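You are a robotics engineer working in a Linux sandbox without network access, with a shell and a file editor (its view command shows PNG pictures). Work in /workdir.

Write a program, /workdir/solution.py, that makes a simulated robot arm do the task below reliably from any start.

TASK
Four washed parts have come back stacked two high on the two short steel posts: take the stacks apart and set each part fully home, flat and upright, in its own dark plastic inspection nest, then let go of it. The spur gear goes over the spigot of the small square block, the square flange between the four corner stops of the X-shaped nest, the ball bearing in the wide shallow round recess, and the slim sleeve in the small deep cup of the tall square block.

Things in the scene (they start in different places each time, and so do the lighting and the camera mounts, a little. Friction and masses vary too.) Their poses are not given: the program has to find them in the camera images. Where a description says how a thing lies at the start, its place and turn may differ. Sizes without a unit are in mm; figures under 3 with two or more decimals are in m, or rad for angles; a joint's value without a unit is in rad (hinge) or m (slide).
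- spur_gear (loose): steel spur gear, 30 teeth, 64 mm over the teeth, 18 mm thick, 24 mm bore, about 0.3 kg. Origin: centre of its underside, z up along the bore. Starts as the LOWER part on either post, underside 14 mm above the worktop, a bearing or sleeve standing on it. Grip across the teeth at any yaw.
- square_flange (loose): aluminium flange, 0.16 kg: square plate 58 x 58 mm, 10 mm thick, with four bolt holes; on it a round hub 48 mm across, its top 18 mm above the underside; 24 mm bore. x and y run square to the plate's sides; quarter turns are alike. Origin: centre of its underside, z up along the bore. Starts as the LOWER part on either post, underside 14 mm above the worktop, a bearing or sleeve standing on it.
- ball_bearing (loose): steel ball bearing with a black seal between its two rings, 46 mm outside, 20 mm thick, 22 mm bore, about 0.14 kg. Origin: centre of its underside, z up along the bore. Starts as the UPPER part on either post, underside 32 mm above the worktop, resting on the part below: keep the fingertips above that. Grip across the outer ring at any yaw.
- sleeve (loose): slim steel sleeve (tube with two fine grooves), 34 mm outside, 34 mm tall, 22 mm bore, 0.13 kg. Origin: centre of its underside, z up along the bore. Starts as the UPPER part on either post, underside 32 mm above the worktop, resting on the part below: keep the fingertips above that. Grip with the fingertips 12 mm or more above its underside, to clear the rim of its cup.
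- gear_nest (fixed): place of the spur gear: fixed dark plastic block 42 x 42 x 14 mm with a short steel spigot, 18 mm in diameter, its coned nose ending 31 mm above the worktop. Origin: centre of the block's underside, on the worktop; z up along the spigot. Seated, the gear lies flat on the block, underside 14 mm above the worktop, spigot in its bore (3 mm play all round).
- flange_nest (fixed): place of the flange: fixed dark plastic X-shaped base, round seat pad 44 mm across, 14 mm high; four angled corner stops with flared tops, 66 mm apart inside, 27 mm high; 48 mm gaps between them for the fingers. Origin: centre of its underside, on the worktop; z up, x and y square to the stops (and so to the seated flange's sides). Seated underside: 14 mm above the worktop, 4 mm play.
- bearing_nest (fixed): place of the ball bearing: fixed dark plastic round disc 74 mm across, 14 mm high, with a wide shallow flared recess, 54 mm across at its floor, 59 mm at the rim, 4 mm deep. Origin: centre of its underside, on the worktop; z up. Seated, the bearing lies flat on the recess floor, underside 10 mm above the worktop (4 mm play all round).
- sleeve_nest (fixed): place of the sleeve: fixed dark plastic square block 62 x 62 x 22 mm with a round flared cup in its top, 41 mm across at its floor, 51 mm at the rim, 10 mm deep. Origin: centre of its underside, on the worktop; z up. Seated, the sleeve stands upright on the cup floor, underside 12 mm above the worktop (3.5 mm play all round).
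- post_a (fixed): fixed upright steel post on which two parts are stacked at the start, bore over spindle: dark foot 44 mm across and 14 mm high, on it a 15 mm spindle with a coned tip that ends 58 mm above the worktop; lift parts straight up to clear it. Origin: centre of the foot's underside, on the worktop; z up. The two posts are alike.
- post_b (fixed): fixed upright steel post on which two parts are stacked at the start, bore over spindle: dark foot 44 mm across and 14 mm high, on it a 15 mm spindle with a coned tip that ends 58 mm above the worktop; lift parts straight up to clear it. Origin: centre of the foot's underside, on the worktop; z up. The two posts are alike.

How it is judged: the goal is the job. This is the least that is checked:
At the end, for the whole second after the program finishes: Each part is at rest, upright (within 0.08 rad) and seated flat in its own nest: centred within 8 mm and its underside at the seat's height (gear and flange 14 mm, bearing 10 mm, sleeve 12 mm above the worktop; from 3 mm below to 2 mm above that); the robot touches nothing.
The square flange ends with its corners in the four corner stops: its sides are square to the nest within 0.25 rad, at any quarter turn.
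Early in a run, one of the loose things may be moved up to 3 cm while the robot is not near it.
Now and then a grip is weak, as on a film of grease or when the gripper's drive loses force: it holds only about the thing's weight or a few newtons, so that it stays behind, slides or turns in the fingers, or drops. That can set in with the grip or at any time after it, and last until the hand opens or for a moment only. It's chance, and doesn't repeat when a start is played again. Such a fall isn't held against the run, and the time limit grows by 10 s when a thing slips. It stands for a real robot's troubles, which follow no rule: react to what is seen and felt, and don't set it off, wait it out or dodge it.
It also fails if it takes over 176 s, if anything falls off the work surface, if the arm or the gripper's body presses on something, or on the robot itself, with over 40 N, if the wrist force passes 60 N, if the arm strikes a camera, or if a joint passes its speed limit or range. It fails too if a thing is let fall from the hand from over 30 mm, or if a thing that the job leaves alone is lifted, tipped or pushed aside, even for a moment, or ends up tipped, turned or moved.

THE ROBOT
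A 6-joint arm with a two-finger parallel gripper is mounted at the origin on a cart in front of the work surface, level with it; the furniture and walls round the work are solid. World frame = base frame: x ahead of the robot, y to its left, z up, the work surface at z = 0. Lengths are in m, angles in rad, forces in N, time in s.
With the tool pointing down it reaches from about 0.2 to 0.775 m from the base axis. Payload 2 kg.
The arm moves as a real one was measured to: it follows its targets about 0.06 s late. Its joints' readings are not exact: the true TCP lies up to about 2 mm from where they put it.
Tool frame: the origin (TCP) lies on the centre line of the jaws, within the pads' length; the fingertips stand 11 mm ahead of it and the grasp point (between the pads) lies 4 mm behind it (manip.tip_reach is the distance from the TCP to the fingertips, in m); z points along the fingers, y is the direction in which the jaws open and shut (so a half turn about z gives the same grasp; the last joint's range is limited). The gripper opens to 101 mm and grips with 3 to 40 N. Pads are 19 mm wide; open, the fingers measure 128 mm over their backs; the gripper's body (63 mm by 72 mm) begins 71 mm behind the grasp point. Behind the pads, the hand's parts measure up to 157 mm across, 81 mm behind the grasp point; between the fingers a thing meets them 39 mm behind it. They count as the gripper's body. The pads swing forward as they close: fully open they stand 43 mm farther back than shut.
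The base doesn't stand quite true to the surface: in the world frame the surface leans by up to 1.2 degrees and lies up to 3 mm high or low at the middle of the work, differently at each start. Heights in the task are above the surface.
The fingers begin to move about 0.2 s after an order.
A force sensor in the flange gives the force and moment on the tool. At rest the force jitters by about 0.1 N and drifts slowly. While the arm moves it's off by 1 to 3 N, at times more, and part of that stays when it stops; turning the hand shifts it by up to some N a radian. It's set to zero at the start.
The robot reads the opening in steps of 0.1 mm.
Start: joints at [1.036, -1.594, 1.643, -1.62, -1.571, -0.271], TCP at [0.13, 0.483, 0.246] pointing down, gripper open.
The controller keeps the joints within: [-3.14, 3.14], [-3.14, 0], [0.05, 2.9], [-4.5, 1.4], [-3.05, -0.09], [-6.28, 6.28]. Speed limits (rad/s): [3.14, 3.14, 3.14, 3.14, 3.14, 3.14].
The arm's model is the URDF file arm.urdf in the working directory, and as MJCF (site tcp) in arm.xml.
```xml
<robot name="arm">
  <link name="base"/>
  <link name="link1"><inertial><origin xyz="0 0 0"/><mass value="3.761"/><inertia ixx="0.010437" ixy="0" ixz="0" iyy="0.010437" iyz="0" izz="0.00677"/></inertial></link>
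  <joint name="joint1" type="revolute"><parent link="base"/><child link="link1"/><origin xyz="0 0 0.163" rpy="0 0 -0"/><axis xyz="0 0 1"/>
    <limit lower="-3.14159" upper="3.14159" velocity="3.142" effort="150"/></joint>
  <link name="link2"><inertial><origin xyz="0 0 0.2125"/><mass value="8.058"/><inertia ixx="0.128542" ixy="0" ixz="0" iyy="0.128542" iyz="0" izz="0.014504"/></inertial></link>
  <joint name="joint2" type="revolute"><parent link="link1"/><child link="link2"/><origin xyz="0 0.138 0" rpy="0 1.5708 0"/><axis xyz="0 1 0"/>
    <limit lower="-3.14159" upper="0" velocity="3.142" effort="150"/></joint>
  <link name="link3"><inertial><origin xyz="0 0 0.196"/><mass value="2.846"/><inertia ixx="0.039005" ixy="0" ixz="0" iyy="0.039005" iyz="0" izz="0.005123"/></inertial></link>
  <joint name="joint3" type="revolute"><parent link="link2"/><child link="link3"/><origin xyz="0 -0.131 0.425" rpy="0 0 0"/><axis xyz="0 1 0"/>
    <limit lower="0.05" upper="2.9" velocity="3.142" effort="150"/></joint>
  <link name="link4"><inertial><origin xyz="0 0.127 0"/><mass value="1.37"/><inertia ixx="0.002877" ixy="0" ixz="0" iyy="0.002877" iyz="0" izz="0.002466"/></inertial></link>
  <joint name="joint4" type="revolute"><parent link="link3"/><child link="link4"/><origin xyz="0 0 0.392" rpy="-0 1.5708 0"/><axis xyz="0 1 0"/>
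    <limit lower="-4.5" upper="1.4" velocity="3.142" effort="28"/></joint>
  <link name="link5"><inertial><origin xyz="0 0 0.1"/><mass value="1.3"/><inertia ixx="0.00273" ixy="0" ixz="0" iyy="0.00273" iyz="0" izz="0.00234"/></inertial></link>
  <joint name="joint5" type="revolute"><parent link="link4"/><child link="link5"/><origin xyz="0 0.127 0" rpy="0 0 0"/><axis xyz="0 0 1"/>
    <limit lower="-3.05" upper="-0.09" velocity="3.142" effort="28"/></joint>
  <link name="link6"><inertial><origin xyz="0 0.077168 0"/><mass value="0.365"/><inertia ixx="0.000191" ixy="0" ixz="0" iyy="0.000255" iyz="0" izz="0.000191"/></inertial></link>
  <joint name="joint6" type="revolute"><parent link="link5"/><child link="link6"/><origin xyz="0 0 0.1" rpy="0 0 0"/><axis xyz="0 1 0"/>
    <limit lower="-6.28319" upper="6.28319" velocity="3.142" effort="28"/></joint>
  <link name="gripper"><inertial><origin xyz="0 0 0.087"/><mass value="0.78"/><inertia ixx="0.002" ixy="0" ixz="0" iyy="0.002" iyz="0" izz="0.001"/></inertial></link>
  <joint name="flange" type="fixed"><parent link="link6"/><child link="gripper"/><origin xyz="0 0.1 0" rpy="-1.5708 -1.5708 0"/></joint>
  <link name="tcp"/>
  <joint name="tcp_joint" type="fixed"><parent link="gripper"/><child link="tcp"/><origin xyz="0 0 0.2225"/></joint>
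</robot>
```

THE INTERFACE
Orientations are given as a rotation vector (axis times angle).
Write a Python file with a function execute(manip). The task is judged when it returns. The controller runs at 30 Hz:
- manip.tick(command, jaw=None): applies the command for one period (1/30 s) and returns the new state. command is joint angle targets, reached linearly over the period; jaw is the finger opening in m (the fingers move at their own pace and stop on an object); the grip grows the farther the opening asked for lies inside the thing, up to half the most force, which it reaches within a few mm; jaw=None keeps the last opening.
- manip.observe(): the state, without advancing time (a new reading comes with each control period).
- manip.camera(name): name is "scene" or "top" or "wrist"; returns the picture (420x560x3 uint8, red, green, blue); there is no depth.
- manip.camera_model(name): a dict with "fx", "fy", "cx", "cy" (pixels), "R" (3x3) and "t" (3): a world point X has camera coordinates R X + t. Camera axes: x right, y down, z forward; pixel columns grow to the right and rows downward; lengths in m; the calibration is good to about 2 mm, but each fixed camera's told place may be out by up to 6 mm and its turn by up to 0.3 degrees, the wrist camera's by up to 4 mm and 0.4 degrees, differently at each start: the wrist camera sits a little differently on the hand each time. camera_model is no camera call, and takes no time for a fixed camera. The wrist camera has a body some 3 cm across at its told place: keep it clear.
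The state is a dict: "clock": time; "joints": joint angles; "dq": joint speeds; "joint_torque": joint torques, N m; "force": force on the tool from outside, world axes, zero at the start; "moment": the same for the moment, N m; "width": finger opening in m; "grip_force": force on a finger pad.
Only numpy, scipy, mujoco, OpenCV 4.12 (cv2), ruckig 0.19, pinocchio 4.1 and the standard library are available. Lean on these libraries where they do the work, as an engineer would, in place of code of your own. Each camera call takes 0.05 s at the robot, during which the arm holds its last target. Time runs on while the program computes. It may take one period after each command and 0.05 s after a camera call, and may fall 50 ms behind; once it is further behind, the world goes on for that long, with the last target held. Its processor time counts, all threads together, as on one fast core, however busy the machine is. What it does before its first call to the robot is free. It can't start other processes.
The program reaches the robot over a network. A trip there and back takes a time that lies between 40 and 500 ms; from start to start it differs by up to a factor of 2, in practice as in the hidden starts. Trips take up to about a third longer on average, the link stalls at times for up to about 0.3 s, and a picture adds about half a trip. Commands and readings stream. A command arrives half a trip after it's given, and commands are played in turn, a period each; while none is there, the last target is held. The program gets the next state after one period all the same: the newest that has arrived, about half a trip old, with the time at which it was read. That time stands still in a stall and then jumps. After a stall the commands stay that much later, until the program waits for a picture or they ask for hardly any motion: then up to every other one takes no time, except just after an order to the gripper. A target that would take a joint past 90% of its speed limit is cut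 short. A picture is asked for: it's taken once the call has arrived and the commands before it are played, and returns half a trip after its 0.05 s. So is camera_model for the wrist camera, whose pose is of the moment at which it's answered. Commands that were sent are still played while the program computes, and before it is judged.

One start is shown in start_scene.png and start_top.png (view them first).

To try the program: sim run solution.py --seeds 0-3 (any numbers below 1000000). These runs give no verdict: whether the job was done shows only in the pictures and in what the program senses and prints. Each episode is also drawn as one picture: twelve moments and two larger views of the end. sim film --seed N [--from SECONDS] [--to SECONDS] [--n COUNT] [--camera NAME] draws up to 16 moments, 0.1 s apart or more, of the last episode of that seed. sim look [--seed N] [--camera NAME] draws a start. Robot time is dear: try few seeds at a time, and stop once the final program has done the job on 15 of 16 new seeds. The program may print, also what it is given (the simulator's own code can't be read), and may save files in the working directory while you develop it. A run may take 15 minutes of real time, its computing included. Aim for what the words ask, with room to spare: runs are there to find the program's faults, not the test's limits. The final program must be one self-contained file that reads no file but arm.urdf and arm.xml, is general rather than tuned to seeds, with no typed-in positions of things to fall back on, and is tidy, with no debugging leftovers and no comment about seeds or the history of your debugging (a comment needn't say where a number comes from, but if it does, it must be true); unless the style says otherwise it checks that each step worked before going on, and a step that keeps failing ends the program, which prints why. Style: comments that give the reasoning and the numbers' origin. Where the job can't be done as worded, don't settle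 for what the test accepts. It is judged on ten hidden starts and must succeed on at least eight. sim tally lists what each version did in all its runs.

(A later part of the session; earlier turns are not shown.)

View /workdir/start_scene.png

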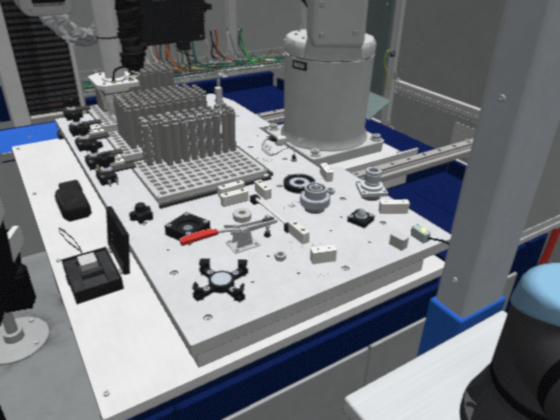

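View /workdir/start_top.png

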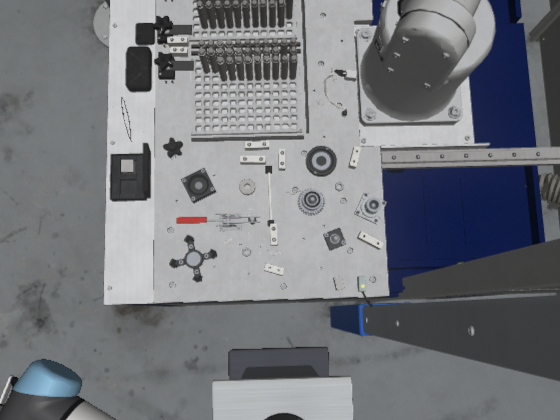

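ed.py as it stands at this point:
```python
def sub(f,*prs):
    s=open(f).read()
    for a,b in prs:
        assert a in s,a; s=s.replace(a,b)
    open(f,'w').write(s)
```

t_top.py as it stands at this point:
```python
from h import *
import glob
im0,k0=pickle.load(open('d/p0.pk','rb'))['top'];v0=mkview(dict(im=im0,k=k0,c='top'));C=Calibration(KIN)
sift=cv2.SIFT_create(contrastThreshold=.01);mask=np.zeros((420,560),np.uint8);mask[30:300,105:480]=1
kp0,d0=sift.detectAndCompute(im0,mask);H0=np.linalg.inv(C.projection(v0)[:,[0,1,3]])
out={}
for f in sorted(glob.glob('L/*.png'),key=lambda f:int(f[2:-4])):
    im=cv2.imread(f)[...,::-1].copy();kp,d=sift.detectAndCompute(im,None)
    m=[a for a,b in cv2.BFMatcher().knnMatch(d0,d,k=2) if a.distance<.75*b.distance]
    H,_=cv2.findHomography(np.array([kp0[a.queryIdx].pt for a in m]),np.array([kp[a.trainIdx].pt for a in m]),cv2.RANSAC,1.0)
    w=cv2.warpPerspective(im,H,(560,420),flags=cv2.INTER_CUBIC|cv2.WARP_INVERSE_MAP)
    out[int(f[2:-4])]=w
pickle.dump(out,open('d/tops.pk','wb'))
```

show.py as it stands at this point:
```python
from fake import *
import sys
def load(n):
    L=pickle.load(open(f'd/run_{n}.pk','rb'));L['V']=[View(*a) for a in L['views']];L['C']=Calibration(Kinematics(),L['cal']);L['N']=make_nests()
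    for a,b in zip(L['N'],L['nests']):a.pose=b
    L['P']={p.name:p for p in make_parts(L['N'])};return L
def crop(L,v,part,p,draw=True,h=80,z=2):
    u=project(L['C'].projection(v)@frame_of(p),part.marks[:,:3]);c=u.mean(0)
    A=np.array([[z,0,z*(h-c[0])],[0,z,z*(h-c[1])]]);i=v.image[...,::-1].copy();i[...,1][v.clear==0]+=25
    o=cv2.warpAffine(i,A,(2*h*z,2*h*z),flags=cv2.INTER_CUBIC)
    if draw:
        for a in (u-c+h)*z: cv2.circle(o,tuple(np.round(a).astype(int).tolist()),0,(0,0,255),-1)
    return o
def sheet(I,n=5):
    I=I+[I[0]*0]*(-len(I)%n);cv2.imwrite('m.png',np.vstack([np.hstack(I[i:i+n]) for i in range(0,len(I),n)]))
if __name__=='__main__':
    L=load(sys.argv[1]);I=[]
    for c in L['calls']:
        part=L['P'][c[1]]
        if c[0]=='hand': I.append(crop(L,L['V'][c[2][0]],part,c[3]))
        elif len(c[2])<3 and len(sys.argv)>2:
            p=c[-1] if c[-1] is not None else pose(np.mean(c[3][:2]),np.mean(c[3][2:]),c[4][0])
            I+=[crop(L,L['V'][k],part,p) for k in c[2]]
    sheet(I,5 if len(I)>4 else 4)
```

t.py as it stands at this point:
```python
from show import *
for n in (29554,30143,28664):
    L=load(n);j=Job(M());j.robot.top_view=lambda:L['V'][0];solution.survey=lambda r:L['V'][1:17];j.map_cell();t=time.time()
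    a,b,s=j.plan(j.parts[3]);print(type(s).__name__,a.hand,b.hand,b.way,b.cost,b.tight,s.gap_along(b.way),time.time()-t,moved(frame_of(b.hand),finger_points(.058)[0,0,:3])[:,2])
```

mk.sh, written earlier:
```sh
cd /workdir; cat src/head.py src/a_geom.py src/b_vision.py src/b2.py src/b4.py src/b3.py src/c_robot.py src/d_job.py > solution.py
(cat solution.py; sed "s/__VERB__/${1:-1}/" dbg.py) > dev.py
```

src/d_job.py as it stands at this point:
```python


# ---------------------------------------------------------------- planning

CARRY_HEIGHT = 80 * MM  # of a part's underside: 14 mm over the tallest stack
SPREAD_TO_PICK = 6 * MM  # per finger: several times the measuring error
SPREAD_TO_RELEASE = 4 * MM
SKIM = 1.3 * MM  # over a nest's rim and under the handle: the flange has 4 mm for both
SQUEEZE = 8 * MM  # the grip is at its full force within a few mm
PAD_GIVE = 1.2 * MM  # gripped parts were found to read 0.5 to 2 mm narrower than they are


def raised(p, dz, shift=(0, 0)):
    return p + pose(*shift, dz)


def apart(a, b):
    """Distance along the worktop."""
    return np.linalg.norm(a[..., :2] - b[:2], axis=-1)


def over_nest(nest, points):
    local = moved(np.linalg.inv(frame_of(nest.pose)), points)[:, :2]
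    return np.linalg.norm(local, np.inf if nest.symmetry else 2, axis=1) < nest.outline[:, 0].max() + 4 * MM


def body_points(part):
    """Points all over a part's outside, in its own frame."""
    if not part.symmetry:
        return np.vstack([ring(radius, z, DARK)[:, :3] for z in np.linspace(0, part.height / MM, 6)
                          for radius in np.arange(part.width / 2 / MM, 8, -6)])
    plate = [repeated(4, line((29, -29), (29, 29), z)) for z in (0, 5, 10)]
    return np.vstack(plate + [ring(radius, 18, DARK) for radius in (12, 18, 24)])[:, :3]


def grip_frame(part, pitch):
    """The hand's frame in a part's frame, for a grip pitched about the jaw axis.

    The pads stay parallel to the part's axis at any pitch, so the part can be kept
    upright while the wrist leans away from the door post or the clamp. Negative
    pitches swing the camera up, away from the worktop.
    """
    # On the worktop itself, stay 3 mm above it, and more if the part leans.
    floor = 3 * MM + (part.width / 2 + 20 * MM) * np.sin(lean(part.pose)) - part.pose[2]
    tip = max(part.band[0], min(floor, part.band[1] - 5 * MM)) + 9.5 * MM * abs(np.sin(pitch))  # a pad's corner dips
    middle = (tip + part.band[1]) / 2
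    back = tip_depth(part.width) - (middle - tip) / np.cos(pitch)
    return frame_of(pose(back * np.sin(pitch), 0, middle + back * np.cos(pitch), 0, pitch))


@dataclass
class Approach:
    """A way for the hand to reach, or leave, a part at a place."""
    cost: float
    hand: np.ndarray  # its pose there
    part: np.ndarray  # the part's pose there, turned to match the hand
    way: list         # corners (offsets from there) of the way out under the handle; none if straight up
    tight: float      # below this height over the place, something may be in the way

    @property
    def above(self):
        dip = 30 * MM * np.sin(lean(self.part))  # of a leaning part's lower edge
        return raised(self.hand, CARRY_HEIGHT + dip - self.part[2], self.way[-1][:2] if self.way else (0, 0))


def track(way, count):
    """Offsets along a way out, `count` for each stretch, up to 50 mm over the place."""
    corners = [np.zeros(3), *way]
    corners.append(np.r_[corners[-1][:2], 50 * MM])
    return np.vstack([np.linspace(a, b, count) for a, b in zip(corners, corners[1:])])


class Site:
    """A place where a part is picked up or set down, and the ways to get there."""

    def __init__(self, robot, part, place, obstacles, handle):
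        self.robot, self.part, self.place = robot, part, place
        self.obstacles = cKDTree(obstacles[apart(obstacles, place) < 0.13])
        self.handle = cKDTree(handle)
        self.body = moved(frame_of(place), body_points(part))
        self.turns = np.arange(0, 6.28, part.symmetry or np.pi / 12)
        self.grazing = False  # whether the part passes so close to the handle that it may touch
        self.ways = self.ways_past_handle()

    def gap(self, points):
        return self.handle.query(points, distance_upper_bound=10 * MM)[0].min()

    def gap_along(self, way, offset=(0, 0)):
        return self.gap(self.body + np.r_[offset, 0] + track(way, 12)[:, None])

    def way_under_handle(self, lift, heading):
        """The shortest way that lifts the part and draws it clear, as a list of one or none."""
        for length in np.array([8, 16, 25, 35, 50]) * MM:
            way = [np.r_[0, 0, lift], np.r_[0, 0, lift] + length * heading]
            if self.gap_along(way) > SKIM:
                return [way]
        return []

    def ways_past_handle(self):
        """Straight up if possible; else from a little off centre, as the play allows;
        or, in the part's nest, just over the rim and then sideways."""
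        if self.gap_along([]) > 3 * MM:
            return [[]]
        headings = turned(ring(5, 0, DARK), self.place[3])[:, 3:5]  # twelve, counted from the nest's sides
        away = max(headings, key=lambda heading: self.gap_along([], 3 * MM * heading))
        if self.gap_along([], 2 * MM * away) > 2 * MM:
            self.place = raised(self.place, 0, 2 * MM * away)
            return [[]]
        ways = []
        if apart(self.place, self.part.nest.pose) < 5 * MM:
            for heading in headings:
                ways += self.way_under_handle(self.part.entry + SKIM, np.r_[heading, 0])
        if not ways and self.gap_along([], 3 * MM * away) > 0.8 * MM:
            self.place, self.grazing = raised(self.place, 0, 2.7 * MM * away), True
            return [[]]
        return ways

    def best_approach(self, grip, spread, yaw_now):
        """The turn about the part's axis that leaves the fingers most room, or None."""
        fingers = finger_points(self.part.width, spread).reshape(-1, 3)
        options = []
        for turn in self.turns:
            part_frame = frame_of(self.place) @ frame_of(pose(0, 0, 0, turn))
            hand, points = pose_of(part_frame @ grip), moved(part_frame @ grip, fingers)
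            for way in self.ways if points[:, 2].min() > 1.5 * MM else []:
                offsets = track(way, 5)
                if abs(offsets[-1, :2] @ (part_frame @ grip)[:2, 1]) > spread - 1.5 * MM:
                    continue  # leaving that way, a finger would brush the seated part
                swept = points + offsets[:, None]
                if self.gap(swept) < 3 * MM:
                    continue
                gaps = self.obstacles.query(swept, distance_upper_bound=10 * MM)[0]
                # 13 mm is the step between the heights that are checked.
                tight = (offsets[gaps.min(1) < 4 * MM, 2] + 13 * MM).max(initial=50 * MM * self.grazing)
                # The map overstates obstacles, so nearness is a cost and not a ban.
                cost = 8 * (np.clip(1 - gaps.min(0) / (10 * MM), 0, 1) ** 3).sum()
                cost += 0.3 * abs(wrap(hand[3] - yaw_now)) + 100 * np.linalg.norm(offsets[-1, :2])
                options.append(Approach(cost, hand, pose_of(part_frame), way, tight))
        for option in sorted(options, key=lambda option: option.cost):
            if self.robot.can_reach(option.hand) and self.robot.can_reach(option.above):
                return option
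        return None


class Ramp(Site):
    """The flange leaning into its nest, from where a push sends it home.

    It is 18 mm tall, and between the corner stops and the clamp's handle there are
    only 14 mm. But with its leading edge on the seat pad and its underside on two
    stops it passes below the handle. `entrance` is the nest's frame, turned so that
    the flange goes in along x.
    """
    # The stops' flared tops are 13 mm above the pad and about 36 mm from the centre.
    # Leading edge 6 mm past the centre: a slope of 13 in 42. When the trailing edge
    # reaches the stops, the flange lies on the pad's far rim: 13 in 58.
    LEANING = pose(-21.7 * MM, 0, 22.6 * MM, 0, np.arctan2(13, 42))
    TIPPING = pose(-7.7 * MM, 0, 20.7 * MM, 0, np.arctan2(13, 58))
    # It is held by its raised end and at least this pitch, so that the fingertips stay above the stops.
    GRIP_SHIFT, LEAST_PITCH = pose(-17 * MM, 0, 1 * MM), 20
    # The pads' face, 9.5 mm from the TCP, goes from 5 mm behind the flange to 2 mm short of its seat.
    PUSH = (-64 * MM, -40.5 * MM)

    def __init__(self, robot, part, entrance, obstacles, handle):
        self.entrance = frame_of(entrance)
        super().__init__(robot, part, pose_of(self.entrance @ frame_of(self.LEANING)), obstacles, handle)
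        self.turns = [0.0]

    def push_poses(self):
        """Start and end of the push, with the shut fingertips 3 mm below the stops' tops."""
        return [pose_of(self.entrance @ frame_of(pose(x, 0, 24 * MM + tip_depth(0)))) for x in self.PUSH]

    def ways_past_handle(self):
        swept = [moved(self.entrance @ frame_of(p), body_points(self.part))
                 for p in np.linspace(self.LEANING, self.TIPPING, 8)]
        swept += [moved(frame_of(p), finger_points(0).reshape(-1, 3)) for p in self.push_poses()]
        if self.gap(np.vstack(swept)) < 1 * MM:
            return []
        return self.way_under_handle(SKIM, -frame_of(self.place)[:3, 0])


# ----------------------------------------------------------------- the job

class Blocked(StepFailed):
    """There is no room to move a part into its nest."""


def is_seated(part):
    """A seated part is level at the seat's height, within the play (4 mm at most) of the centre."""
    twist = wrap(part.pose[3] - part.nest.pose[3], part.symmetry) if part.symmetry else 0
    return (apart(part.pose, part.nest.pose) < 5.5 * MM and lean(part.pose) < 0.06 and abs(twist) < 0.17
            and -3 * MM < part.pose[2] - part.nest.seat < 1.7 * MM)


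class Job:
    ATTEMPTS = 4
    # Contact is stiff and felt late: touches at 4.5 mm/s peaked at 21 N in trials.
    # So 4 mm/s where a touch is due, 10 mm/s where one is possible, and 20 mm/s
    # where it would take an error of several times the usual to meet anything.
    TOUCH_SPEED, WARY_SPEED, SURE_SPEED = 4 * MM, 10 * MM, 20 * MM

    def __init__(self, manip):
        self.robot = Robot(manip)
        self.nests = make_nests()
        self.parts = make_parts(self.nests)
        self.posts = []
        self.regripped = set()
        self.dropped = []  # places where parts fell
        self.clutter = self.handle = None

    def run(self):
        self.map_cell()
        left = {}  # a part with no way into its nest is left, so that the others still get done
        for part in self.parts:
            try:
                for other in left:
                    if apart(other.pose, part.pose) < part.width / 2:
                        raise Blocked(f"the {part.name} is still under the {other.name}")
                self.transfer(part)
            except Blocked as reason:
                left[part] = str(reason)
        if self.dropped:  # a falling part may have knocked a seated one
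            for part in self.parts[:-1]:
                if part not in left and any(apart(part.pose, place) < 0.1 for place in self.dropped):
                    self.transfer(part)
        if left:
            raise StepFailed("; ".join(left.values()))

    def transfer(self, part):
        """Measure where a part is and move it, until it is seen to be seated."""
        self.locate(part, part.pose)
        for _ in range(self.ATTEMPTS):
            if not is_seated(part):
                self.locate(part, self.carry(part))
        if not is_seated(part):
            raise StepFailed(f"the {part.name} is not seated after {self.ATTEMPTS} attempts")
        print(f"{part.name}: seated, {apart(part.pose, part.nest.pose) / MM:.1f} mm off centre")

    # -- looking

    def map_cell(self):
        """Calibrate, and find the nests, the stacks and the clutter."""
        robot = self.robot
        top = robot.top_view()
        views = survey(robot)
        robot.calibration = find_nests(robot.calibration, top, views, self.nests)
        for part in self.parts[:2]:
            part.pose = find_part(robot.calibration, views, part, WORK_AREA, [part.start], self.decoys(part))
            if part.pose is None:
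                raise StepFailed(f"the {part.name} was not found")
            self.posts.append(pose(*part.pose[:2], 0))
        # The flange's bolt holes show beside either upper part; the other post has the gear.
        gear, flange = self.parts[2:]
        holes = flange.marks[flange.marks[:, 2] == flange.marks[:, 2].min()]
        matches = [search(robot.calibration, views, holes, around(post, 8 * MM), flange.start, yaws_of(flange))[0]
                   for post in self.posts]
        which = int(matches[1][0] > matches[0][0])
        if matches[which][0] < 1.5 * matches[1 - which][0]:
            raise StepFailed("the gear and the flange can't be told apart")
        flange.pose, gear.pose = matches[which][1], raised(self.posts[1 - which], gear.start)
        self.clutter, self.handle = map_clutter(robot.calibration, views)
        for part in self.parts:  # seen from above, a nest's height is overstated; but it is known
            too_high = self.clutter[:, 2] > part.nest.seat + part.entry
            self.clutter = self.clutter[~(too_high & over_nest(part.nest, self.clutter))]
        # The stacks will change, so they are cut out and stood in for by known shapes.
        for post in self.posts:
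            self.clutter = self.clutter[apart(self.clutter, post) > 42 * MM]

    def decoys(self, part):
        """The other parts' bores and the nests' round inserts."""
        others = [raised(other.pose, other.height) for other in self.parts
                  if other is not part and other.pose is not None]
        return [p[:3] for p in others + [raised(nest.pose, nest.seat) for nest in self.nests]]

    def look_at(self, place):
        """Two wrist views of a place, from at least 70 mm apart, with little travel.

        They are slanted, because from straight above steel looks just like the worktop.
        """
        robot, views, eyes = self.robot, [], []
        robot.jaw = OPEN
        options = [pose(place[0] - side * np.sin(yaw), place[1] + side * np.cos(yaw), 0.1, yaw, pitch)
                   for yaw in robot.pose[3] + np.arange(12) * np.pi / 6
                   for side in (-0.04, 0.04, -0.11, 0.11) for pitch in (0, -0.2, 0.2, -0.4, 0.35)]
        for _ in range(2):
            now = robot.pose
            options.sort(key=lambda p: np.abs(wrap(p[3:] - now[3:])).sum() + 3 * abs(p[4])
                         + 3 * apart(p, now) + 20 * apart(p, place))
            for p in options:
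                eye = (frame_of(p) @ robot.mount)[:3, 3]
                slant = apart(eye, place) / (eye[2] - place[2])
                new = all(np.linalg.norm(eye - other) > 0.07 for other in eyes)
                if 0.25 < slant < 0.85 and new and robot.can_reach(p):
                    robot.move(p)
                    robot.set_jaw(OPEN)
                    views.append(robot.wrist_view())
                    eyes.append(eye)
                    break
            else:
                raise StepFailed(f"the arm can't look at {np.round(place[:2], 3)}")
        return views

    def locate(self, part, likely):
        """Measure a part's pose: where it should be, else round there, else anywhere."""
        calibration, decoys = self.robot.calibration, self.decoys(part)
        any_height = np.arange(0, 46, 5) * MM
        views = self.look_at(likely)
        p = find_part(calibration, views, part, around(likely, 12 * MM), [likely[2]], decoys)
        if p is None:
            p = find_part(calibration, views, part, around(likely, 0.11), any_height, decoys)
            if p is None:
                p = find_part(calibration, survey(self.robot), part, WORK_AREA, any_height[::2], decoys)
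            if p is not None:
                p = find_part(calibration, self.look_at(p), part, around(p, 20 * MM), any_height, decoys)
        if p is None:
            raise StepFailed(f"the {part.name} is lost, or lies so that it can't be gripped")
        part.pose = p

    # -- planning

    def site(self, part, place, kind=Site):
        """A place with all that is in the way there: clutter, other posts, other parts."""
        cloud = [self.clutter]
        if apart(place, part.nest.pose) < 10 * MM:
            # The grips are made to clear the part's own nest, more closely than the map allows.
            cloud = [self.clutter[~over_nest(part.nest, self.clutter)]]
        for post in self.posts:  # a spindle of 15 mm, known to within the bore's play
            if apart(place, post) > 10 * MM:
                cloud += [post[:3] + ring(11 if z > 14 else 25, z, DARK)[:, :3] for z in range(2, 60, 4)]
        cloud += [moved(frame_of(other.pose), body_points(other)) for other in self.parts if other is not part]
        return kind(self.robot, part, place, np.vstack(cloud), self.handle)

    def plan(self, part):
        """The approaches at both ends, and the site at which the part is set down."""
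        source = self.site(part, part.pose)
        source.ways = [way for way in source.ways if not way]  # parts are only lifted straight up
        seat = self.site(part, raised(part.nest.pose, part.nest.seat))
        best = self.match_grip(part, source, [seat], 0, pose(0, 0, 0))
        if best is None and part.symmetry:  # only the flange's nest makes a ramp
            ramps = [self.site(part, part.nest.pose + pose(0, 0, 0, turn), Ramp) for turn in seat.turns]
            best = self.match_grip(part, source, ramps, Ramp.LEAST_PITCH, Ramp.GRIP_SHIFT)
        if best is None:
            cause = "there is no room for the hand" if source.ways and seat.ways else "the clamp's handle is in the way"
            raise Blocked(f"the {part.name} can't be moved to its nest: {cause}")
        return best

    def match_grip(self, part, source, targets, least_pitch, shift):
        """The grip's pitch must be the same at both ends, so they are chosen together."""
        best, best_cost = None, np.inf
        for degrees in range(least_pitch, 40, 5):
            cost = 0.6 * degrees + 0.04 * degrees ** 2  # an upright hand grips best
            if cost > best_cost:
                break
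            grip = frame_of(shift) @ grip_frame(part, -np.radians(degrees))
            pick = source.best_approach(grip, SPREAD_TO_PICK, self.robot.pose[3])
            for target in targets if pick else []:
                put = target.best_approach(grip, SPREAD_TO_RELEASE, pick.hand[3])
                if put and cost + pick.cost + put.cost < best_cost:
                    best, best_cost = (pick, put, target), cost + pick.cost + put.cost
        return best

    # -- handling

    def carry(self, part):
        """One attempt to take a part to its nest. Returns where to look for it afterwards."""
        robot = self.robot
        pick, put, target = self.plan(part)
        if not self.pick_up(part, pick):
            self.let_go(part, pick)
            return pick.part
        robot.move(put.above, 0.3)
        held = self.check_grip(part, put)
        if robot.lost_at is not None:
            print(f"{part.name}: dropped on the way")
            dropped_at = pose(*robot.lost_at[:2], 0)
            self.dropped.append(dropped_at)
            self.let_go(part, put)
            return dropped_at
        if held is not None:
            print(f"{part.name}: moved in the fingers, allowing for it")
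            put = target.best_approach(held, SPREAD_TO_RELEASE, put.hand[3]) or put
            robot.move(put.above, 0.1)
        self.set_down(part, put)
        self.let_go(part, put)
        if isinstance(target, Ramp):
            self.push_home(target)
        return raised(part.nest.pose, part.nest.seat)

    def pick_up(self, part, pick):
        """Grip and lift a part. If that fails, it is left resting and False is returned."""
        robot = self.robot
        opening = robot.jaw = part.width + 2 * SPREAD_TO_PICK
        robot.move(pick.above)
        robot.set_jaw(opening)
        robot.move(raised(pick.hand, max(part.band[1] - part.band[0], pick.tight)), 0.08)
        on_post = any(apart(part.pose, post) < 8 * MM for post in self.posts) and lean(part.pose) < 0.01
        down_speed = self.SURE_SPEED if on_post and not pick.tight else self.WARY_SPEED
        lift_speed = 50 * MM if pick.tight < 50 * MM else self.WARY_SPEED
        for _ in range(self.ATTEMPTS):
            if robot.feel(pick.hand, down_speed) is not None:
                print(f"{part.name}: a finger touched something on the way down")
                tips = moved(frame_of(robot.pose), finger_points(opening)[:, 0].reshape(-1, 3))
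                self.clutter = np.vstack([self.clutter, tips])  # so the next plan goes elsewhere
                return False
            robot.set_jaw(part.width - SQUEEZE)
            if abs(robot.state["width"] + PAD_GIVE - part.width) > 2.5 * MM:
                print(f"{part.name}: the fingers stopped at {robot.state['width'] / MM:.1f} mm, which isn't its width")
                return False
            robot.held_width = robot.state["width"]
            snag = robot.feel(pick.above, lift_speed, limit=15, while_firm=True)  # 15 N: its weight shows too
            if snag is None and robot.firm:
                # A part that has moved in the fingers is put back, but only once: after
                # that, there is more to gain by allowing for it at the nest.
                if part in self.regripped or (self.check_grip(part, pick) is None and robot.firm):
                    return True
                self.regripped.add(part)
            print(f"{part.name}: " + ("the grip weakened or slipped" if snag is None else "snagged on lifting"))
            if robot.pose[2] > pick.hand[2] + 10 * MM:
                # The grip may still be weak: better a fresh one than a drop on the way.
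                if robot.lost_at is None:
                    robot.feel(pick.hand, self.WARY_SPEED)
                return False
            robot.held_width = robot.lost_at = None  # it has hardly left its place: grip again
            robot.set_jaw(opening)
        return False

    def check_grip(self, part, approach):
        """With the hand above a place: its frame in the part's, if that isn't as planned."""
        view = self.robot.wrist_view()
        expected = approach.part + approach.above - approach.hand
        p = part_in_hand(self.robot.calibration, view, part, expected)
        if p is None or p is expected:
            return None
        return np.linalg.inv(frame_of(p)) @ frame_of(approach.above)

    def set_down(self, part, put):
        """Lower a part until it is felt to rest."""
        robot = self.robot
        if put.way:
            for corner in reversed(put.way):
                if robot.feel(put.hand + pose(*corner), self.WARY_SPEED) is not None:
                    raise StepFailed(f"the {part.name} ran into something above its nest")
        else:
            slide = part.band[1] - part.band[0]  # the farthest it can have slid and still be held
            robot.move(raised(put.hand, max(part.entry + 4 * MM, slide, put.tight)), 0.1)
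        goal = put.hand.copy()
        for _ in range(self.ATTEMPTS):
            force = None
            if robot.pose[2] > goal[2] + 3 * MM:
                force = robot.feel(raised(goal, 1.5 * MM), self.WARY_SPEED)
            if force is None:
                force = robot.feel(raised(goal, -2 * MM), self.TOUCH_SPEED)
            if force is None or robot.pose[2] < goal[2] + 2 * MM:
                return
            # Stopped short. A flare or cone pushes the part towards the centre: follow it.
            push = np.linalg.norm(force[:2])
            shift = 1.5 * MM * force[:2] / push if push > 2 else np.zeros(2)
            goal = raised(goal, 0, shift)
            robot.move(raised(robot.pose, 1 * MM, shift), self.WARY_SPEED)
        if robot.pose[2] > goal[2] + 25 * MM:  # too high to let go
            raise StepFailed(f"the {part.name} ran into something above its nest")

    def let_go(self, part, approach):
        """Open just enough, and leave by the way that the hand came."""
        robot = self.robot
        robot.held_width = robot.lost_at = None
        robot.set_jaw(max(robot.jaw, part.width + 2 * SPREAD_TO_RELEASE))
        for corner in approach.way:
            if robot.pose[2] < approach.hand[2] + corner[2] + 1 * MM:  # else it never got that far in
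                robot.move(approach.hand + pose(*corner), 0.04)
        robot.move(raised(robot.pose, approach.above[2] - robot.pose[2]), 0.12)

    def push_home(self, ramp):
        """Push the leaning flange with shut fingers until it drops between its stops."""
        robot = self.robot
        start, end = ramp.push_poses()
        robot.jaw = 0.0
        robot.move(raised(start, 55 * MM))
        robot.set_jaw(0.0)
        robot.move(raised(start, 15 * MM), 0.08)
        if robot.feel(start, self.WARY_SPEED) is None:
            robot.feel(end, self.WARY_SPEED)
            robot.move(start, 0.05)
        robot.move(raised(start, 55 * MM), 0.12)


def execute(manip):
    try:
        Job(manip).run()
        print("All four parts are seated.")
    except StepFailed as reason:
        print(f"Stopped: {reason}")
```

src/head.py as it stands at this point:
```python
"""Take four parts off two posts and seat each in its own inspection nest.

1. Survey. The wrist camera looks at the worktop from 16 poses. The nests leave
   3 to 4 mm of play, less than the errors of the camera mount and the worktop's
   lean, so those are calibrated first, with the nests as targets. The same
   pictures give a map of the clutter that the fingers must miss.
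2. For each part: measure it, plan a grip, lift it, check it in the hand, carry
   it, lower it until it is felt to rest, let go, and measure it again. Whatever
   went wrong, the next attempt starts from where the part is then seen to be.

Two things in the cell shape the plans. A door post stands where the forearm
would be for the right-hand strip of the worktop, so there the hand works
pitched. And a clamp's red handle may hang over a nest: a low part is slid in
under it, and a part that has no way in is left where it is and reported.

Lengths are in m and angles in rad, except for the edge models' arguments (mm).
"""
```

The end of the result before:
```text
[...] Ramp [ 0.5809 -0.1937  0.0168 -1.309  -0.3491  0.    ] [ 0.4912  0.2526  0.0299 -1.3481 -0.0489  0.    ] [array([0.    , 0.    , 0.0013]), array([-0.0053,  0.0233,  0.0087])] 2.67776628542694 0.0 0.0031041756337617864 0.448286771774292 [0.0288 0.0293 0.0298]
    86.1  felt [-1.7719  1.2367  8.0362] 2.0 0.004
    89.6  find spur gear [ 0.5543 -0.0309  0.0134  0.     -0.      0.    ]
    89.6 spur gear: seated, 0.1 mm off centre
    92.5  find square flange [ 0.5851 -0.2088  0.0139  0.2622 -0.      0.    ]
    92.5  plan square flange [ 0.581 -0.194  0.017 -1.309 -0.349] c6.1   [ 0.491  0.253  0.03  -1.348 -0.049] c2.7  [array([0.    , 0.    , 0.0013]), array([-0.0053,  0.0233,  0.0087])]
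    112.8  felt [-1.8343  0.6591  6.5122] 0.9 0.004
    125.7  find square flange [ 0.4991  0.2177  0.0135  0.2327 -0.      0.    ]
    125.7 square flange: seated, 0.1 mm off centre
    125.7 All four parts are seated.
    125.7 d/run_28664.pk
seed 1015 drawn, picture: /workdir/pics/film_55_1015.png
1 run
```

```bash
cd /workdir; python3 - <<'E'
from ed import sub
sub('src/d_job.py',("        if self.gap(np.vstack(swept)) < 1 * MM:","        if self.gap(np.vstack(swept)) < 1 * MM or not all(map(self.robot.can_reach, self.push_poses())):"))
sub('src/head.py',("a low part is slid in\nunder it, and a part that has no way in is left where it is and reported.","a low part is slid in\nunder it, the flange if need be leaned in and pushed home, and a part that has\nno way in is left where it is and reported."))
E
sh mk.sh 0; for s in $(seq 5000 5099); do f=$(sim look --seed $s --camera top | awk '{print $2}'); mv $f L/$s.png; done; python3 t_top.py; cat > t.py <<'E'
from show import *
L=load(34344);C=L['C'];S,H=map_clutter(C,L['V'][1:17]);t=L['V'][0];r=Robot(M());T=pickle.load(open('d/tops.pk','rb'))
def st(part,p):
    part.nest.pose=p;part.pose=pose(0,0,.03);si=Site(r,part,raised(p,part.nest.seat),H,H)
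    if si.ways and not si.ways[0] and not si.grazing:return '.'
    if any(si.best_approach(grip_frame(part,-np.radians(d)),.004,0) for d in (10,20)):return 'u'
    if part.symmetry and any(Ramp(r,part,p+pose(0,0,0,k*np.pi/2),H,H).best_approach(frame_of(Ramp.GRIP_SHIFT)@grip_frame(part,-.35),.004,0) for k in range(4)):return 'R'
    return 'X'
A=(.44,.59,.12,.3)
for s in T:
    v=View(T[s],t.lens,t.told,None,t.clear)
    for part in L['P'].values():
        sc,p=search(C,[v],all_edges(part.nest),A,0,yaws_of(part.nest))[0]
        if sc>.42:
            k=st(part,p)
            if k!='.':print(s,part.name,p[[0,1,3]],round(sc,2),k)
    for nm,z in (('b',.019),('s',.033)):
        sc,p=search(C,[v],np.vstack([ring(11,0,1),ring(4,0,-1)]) if nm=='s' else L['P']['ball bearing'].marks,(.47,.56,.12,.28),.032+z*(nm=='s'))[0]
        if sc>.4:print('   stack?',s,nm,p[:2],round(sc,2))
fl=L['P']['square flange']
for x in (.49,.5,.51,.52,.53,.54):print(x,[''.join(st(fl,pose(x,y,0,a)) for a in np.arange(0,1.5,.26)) for y in (.21,.22,.23,.24)])
E
python3 t.py
```

```text
   stack? 11 s [0.536 0.204] 0.46
   stack? 13 s [0.544 0.213] 0.41
   stack? 14 s [0.485 0.187] 0.56
   stack? 17 s [0.47 0.22] 0.51
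19 sleeve [0.53  0.204 0.   ] 0.44 X
   stack? 19 s [0.499 0.177] 0.44
22 square flange [0.474  0.216  0.3927] 0.58 u
   stack? 22 s [0.486 0.247] 0.51
   stack? 23 s [0.478 0.204] 0.4
26 sleeve [0.516  0.237  0.5236] 0.5 X
27 sleeve [0.531  0.212  1.4399] 0.48 X
   stack? 27 s [0.497 0.188] 0.5
   stack? 28 s [0.56  0.164] 0.42
   stack? 39 s [0.536 0.173] 0.47
   stack? 43 s [0.483 0.211] 0.51
   stack? 57 s [0.557 0.199] 0.41
58 ball bearing [0.533 0.223 0.   ] 0.62 u
60 ball bearing [0.525 0.23  0.   ] 0.64 u
61 ball bearing [0.542 0.214 0.   ] 0.61 u
   stack? 61 s [0.534 0.206] 0.45
   stack? 66 s [0.541 0.242] 0.46
   stack? 68 s [0.501 0.218] 0.47
73 spur gear [0.479 0.237 2.618] 0.58 u
   stack? 75 s [0.546 0.193] 0.48
   stack? 87 s [0.54 0.2 ] 0.41
94 sleeve [0.501 0.203 0.   ] 0.54 X
   stack? 94 s [0.472 0.174] 0.46
   stack? 98 s [0.476 0.19 ] 0.47
99 square flange [0.55   0.232  1.4399] 0.47 u
   stack? 99 s [0.517 0.259] 0.46
106 spur gear [0.495 0.249 2.618] 0.6 X
   stack? 106 s [0.56  0.185] 0.46
   stack? 107 s [0.543 0.211] 0.44
   stack? 109 s [0.478 0.185] 0.49
   stack? 110 s [0.558 0.175] 0.52
   stack? 119 s [0.482 0.188] 0.54
   stack? 129 s [0.472 0.212] 0.4
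   stack? 5000 s [0.548 0.231] 0.43
   stack? 5002 s [0.551 0.164] 0.44
   stack? 5004 s [0.544 0.197] 0.42
5016 square flange [0.543  0.235  1.4399] 0.51 R
   stack? 5016 s [0.56  0.191] 0.45
5017 spur gear [0.545 0.235 0.   ] 0.47 X
5018 sleeve [0.501  0.223  0.1309] 0.46 X
   stack? 5020 s [0.473 0.252] 0.51
   stack? 5027 s [0.479 0.243] 0.49
   stack? 5030 s [0.557 0.189] 0.41
   stack? 5033 s [0.475 0.232] 0.46
   stack? 5034 s [0.56  0.209] 0.43
   stack? 5035 s [0.543 0.191] 0.44
   stack? 5037 s [0.555 0.189] 0.5
5040 square flange [0.5    0.228  0.2618] 0.59 R
   stack? 5040 s [0.516 0.258] 0.5
   stack? 5047 s [0.557 0.161] 0.54
5055 sleeve [0.495  0.232  0.2618] 0.47 u
   stack? 5055 s [0.473 0.198] 0.43
5058 square flange [0.506  0.221  0.3927] 0.46 R
   stack? 5058 s [0.514 0.255] 0.5
5060 ball bearing [0.533 0.224 0.   ] 0.65 u
   stack? 5064 s [0.558 0.203] 0.46
5066 square flange [0.56   0.22   1.1781] 0.55 u
   stack? 5066 s [0.536 0.253] 0.47
5067 square flange [0.49  0.239 0.   ] 0.58 R
   stack? 5067 s [0.515 0.262] 0.5
   stack? 5069 s [0.552 0.221] 0.4
   stack? 5071 s [0.47  0.226] 0.42
5073 square flange [0.559  0.224  1.0472] 0.58 u
   stack? 5073 s [0.536 0.258] 0.48
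   stack? 5078 s [0.559 0.161] 0.45
   stack? 5079 s [0.542 0.201] 0.4
   stack? 5084 s [0.535 0.214] 0.41
5086 spur gear [0.532  0.256  2.8798] 0.56 X
   stack? 5087 s [0.546 0.173] 0.47
   stack? 5090 s [0.559 0.169] 0.49
   stack? 5093 s [0.56  0.231] 0.45
   stack? 5094 s [0.558 0.157] 0.41
0.49 ['RRRRRR', 'RRRRRR', 'RRRRRR', 'RRRRRR']
0.5 ['RRRRRR', 'RRRRRR', 'RRRRRR', 'RRRRRR']
0.51 ['RRXRRR', 'RRRRRR', 'RRRRRR', 'RRRRRR']
0.52 ['RRRXXR', 'RRRRRR', 'RRRRRR', 'RRRRRR']
0.53 ['RRRRRR', 'RRRRRR', 'RRRRRR', 'RRRRRR']
0.54 ['RRRRRR', 'RRRRRR', 'RRRRRR', 'RRRRRR']
```

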